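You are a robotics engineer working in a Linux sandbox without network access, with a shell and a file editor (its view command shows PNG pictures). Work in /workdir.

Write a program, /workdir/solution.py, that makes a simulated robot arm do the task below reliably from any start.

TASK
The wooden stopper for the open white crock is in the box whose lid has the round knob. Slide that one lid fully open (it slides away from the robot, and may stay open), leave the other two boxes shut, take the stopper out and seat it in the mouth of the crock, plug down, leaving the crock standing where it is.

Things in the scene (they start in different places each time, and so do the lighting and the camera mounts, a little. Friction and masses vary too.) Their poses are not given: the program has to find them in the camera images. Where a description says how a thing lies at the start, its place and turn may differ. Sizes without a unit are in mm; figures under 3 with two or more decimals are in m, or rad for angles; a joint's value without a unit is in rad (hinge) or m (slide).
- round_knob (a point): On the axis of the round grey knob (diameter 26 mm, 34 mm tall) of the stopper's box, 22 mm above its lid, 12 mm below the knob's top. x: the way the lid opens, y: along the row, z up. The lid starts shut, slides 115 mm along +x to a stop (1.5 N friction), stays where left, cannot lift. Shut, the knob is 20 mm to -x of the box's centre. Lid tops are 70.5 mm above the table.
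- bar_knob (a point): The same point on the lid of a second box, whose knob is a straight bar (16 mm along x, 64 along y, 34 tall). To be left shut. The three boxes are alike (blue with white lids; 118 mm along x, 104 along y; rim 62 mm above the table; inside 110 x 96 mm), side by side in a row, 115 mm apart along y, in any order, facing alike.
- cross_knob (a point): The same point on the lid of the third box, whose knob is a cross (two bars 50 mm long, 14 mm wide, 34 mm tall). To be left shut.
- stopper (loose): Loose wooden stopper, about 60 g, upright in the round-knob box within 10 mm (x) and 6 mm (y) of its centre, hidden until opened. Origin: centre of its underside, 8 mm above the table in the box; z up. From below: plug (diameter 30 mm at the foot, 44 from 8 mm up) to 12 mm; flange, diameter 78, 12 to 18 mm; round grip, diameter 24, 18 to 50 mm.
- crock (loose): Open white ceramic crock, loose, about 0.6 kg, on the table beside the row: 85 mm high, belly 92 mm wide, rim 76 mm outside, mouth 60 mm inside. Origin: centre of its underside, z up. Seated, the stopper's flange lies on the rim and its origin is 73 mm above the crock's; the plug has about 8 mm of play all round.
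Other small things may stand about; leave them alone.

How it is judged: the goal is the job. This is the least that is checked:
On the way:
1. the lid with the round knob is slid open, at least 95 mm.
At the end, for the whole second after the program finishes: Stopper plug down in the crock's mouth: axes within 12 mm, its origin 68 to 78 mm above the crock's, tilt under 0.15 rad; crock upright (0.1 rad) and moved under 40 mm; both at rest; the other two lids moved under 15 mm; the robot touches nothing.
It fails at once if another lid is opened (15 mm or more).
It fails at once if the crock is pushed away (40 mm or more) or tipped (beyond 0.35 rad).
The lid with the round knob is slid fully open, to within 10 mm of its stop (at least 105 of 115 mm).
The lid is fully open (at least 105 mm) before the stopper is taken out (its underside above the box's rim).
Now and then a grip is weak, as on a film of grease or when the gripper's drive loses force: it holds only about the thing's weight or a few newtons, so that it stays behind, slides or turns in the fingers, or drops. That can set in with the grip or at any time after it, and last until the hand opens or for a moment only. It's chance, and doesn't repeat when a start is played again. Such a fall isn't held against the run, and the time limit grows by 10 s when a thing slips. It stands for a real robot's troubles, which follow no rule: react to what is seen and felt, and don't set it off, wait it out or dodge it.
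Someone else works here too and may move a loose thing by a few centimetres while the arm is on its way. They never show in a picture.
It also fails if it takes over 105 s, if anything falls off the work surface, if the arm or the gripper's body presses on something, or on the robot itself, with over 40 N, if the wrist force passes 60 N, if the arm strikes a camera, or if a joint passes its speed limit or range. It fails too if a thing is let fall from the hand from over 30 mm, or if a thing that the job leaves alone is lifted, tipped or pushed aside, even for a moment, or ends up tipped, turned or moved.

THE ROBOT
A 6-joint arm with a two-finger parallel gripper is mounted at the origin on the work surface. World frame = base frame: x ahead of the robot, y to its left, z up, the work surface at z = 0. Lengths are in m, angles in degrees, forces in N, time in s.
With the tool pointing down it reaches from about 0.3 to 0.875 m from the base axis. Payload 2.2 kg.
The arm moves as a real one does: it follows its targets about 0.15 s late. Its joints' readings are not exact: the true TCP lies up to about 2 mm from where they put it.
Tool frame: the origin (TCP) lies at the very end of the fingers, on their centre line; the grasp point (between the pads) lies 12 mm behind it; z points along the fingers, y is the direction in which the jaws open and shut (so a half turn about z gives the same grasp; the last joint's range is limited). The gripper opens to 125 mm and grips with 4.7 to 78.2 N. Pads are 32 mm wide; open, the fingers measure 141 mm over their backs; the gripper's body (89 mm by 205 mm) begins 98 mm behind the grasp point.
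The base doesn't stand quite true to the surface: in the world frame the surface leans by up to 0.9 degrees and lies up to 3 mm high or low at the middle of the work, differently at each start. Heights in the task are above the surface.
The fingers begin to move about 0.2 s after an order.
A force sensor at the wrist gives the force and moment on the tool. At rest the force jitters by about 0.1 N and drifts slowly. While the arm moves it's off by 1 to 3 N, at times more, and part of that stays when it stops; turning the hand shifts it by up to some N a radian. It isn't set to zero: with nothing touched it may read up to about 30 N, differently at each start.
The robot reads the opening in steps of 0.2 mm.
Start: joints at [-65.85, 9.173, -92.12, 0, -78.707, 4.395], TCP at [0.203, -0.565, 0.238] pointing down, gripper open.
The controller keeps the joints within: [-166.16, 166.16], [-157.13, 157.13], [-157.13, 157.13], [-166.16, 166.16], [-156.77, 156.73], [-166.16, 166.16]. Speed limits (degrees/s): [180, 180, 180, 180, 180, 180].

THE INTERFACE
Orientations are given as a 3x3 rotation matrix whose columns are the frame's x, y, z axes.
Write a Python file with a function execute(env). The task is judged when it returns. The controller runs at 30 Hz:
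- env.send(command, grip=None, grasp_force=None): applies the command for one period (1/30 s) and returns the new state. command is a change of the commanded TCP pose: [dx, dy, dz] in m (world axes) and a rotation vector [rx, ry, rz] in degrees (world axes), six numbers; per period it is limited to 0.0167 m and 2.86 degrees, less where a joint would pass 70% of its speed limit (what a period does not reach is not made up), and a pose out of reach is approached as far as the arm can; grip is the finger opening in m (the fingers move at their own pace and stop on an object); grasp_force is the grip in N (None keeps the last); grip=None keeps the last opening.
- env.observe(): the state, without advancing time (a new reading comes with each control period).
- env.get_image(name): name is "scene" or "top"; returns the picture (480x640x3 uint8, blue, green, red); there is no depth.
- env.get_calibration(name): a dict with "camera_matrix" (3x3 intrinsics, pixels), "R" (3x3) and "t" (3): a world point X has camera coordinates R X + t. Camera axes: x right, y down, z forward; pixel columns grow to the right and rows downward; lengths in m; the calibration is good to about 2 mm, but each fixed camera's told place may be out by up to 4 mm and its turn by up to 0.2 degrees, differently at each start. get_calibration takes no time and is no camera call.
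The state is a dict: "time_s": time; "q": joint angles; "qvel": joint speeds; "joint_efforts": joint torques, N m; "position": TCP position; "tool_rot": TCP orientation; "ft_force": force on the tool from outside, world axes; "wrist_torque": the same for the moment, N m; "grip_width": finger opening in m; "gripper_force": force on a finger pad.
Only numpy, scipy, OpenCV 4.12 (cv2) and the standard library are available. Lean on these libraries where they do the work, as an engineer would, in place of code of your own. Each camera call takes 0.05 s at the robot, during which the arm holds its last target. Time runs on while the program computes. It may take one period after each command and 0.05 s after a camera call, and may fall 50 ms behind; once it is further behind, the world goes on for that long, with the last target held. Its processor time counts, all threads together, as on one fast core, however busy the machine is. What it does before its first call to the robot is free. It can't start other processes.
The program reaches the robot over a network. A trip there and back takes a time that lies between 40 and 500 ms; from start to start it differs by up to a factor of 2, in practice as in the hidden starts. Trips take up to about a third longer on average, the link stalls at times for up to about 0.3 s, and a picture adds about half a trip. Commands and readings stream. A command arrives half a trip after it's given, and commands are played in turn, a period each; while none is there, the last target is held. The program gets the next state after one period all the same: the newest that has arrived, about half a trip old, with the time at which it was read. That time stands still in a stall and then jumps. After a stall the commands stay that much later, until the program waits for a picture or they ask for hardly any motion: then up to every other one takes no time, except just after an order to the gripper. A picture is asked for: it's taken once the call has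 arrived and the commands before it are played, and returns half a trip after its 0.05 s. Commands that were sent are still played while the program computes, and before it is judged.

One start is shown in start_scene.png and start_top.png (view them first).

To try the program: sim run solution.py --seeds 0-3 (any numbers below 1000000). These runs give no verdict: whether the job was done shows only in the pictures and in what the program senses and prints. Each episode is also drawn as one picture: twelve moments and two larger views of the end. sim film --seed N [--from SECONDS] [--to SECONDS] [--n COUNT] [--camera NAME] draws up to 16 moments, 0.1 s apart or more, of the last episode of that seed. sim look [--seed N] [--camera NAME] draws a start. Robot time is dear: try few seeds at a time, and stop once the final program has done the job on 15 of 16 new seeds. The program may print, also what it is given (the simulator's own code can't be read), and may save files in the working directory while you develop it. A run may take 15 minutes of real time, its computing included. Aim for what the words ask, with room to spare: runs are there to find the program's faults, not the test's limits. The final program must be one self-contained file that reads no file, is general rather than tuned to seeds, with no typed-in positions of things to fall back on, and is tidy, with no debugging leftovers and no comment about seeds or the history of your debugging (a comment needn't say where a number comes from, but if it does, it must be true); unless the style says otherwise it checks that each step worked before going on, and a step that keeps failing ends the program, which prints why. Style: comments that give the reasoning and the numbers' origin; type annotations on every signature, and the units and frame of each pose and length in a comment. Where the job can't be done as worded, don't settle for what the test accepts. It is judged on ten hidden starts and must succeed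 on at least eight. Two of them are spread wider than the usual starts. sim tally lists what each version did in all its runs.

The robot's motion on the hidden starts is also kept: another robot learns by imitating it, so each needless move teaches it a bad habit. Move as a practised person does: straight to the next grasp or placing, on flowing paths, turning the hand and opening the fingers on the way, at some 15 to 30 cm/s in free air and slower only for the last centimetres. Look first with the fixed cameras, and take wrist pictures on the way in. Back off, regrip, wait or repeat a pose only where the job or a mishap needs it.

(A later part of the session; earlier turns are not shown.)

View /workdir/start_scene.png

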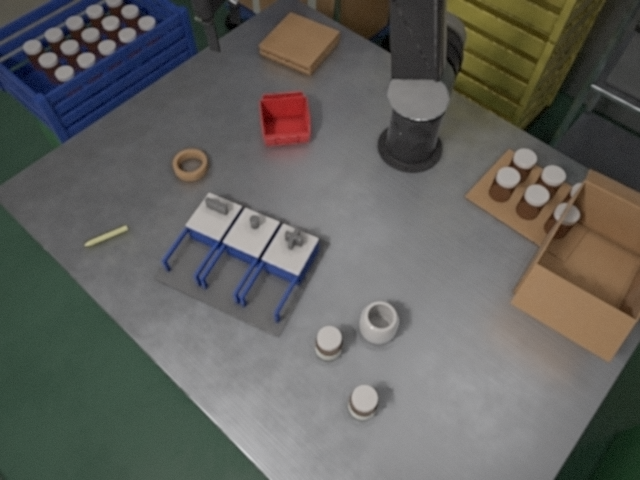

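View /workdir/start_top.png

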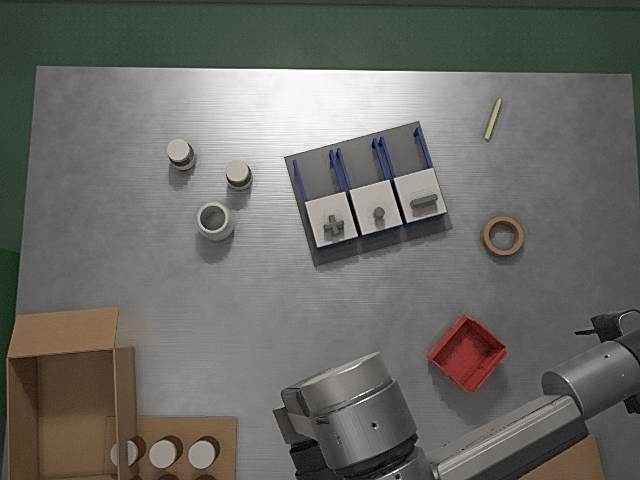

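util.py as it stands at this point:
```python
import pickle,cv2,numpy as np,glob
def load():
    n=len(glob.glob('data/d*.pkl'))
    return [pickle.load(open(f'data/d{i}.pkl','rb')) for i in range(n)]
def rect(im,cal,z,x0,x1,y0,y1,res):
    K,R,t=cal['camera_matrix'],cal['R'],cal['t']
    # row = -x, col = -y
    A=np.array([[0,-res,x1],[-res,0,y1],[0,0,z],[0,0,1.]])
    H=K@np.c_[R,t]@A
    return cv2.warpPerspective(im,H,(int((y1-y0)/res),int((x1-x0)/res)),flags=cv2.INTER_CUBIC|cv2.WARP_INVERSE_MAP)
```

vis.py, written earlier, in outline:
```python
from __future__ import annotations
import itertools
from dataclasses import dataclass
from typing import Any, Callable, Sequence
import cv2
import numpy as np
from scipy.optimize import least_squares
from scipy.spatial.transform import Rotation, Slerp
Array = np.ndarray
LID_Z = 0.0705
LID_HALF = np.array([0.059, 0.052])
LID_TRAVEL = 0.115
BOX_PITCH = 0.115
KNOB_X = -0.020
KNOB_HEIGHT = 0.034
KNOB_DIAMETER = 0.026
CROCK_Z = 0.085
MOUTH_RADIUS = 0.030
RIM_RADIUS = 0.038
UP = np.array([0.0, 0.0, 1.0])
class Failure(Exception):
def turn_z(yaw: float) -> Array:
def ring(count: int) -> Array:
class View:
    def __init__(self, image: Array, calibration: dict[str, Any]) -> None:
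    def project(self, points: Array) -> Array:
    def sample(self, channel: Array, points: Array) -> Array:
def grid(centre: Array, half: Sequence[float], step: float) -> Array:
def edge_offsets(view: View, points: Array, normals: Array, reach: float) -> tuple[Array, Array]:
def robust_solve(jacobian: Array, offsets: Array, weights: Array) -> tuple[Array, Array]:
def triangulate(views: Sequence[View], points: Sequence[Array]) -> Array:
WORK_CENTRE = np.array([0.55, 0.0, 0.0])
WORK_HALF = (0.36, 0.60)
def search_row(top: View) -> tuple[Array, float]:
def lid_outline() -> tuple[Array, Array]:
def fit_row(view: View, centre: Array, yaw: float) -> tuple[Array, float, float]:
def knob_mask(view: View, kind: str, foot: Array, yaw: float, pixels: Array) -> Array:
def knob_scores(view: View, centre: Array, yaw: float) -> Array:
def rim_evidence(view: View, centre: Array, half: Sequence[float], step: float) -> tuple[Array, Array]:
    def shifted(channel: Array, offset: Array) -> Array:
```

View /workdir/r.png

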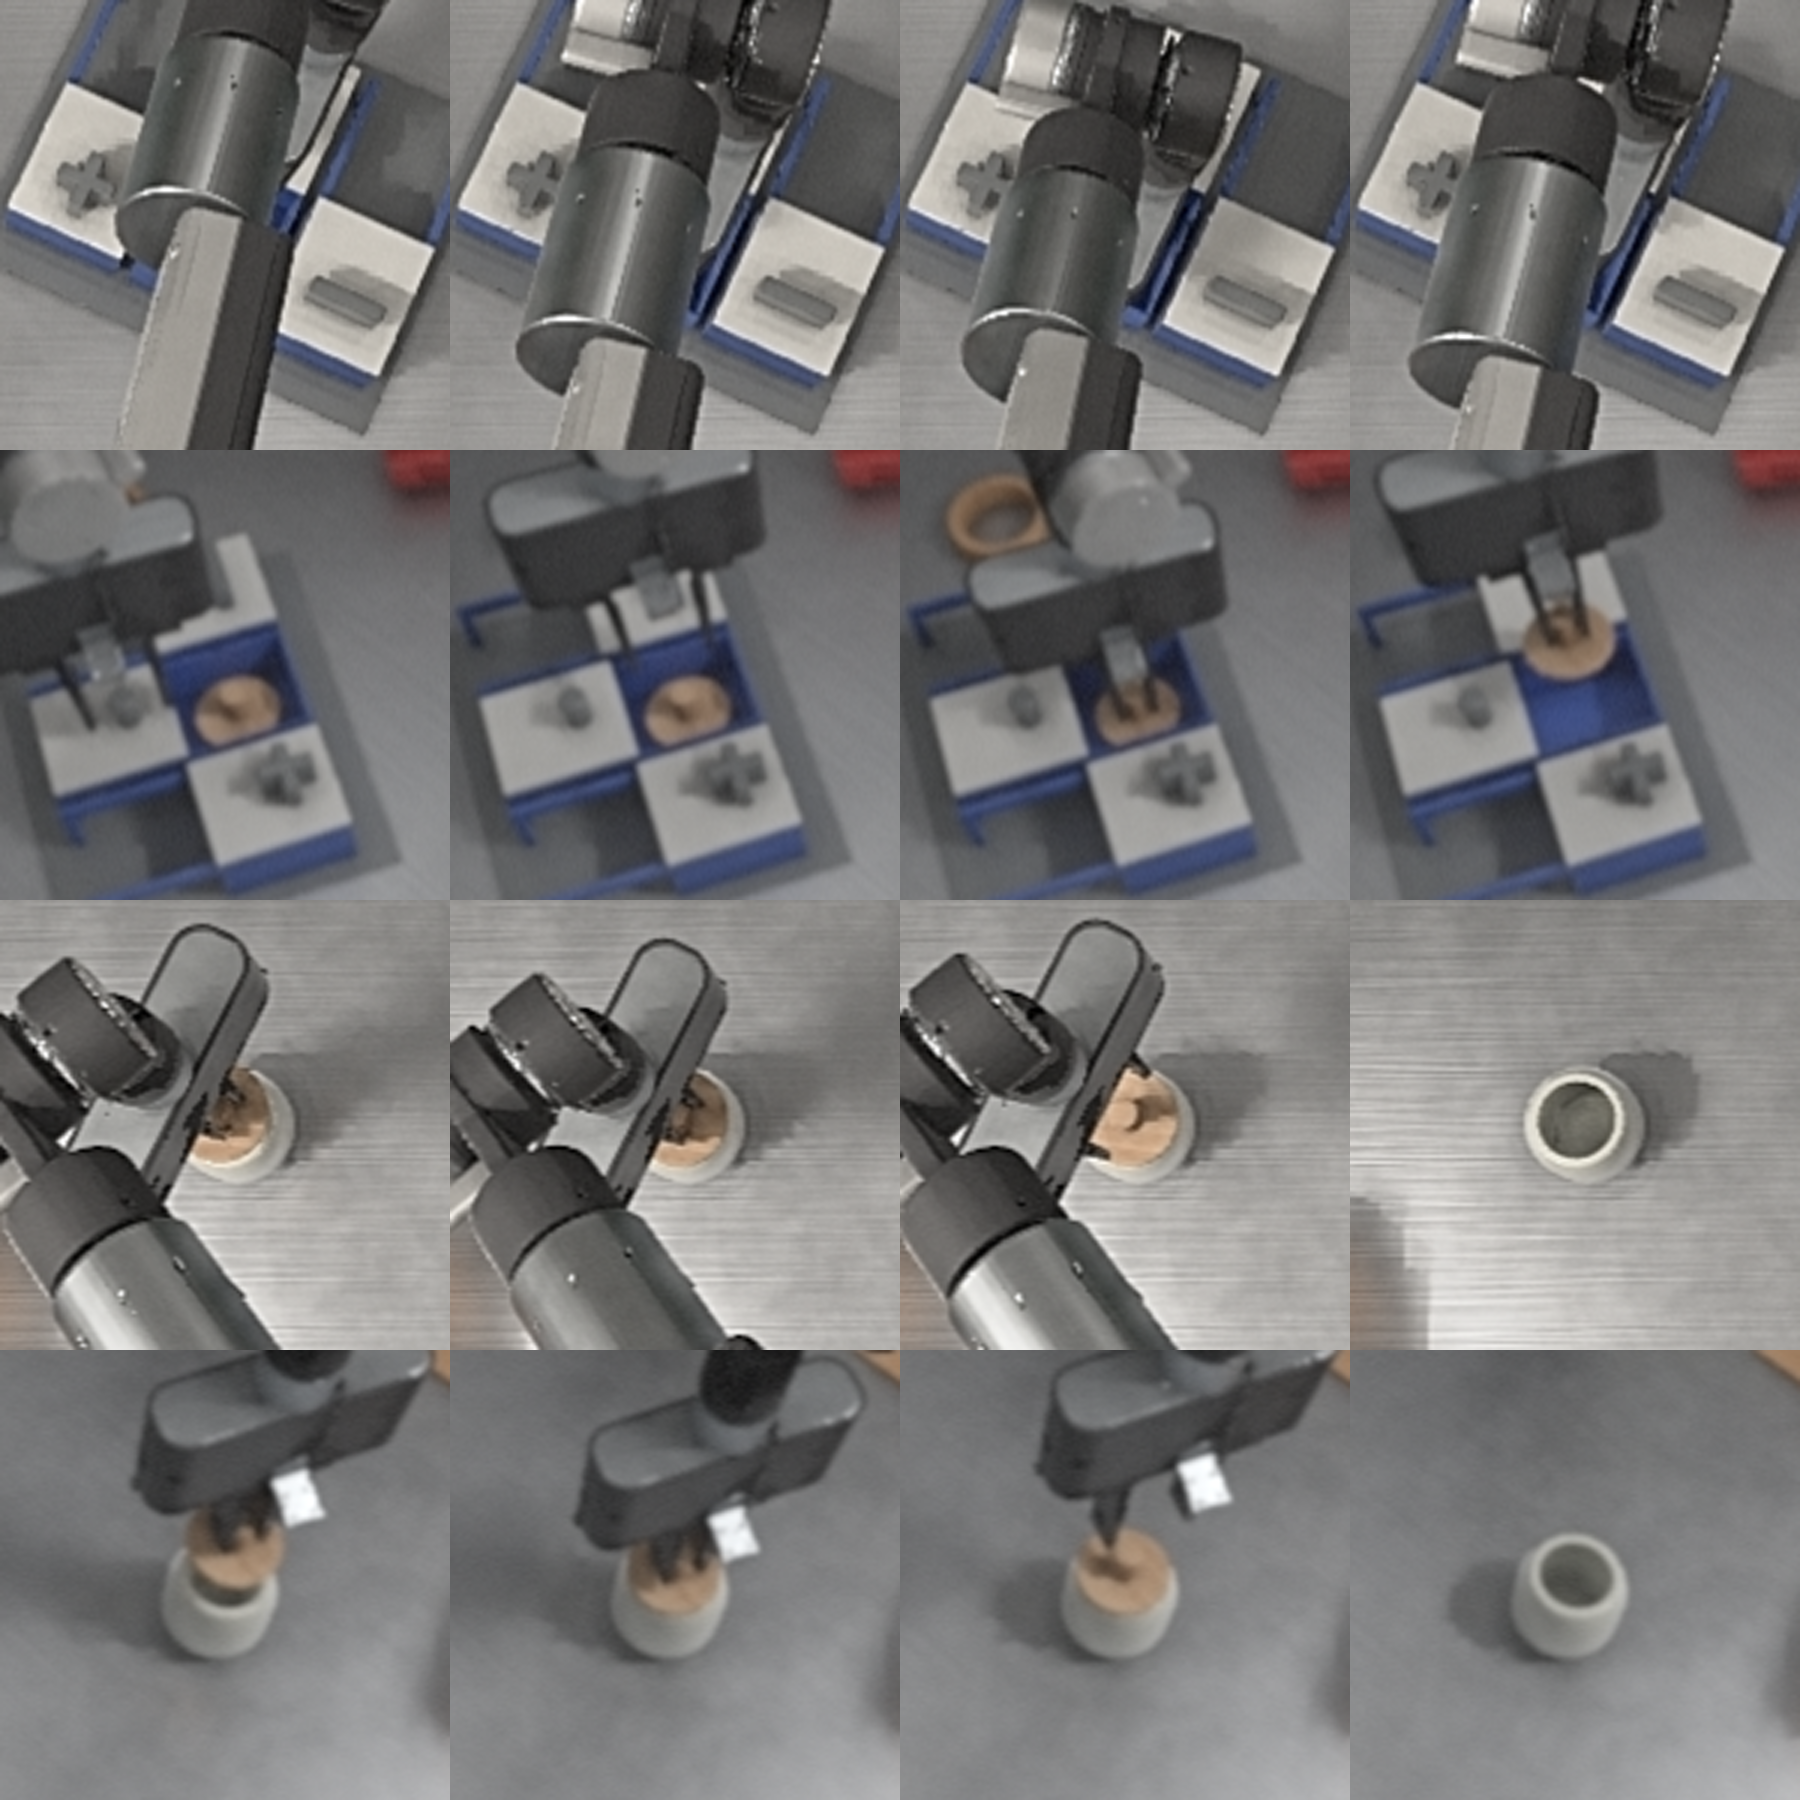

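```bash
cd /workdir; python3 -c "
from util import *
from vis import *
np.set_printoptions(precision=2,suppress=True,linewidth=200)
for d in load(): print(d['s']['position']*1e3,d['s2']['position']*1e3,d['s']['q'],d['s2']['time_s'])
log,pics,box,y,cr=pickle.load(open('x593.pkl','rb'))
exec(open('mot.py').read())
r=hand_down(y+np.pi)
for i in (110,316,540,660): print((Rotation.from_matrix(log[i][2]['tool_rot'])*r.inv()).as_rotvec(degrees=True),log[i][2]['q'])
print((hand_down(np.radians(-65.85-4.395-90))*Rotation.from_matrix(log[0][2]['tool_rot']).inv()).as_rotvec(degrees=True))
o=[]
for k in ('open_scene','hover_scene','end_top'):
  im=pics[k][0].astype('f4');b,g,r=cv2.split(cv2.GaussianBlur(im,(0,0),.7))
  w=(r-b)/(r+b+20);h=(g-b)/np.maximum(r-b,1)
  o.append(np.vstack([np.clip(w*600,0,255),np.clip(h*255,0,255)*(w>.1)]))
  print(k,[ (im[v,u],w[v,u],h[v,u]) for u,v in {'open_scene':[(228,222),(174,150)],'hover_scene':[(415,266)],'end_top':[(222,278)]}[k]])
cv2.imwrite('r.png',np.hstack(o))
"
```

View /workdir/r.png

```text
[ 201.59 -559.49  232.86] [ 201.57 -559.49  232.83] [-65.85   9.17 -92.71   0.14 -78.71   4.39] 1.25
[ 201.44 -559.55  232.85] [ 201.41 -559.57  232.85] [-65.85   9.18 -92.71   0.13 -78.71   4.4 ] 1.975
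[ 201.77 -559.6   232.84] [ 201.72 -559.62  232.86] [-65.84   9.18 -92.71   0.15 -78.69   4.39] 1.65
[ 203.51 -563.57  234.5 ] [ 203.48 -563.64  234.56] [-65.84   9.54 -92.12   0.14 -78.71   4.4 ] 1.4833
[ 201.34 -559.25  229.4 ] [ 201.2  -559.09  229.14] [-65.85   9.53 -92.69   0.13 -78.69   4.39] 1.8333
[ 201.31 -559.09  229.38] [ 201.19 -558.96  229.17] [-65.85   9.53 -92.69   0.13 -78.71   4.4 ] 1.575
[ 201.6  -559.46  232.84] [ 201.6  -559.47  232.84] [-65.84   9.17 -92.71   0.14 -78.71   4.39] 1.7417
[ 201.65 -559.45  232.83] [ 201.63 -559.45  232.83] [-65.84   9.18 -92.71   0.14 -78.71   4.39] 1.275
[ 201.25 -559.1   229.43] [ 201.18 -558.95  229.18] [-65.85   9.52 -92.69   0.13 -78.71   4.4 ] 2.1167
[ 201.5  -559.5   232.82] [ 201.46 -559.53  232.83] [-65.85   9.18 -92.71   0.14 -78.71   4.39] 1.3667
[ 201.34 -559.26  229.43] [ 201.18 -559.12  229.17] [-65.85   9.53 -92.69   0.13 -78.69   4.4 ] 1.7917
[ 201.61 -559.51  232.86] [ 201.58 -559.53  232.87] [-65.84   9.18 -92.71   0.14 -78.71   4.39] 1.4833
[ 201.43 -559.22  229.37] [ 201.31 -559.09  229.14] [-65.84   9.53 -92.69   0.13 -78.69   4.4 ] 1.65
[ 201.51 -559.51  232.85] [ 201.48 -559.53  232.86] [-65.85   9.17 -92.71   0.14 -78.71   4.39] 1.5167
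[ 201.63 -559.65  232.83] [ 201.62 -559.67  232.88] [-65.85   9.18 -92.71   0.14 -78.69   4.39] 1.1833
[ 201.62 -559.44  232.82] [ 201.58 -559.48  232.85] [-65.84   9.17 -92.71   0.14 -78.71   4.39] 1.35
[-0.52  0.32  0.03] [-15.41  18.14 -98.45  -0.66 -63.57 100.44]
[-0.5   0.32  0.02] [-15.74  18.2  -93.33  -0.61 -68.64 100.05]
[-0.51  0.34  0.02] [  40.3    -4.15 -114.55   -0.18  -70.19  155.92]
[-0.5   0.34  0.02] [  40.29   -0.44 -117.7    -0.18  -63.33  155.94]
[-0.6  -0.12  0.02]
open_scene [(array([ 90., 108., 129.], dtype=float32), np.float32(0.16313393), np.float32(0.45038247)), (array([121., 122., 123.], dtype=float32), np.float32(0.00568454), np.float32(0.7775218))]
hover_scene [(array([103., 117., 133.], dtype=float32), np.float32(0.11987494), np.float32(0.4602923))]
end_top [(array([ 91., 108., 125.], dtype=float32), np.float32(0.1256124), np.float32(0.5036827))]
[ WARN:0@0.638] global loadsave.cpp:1063 imwrite_ Unsupported depth image for selected encoder is fallbacked to CV_8U.
```

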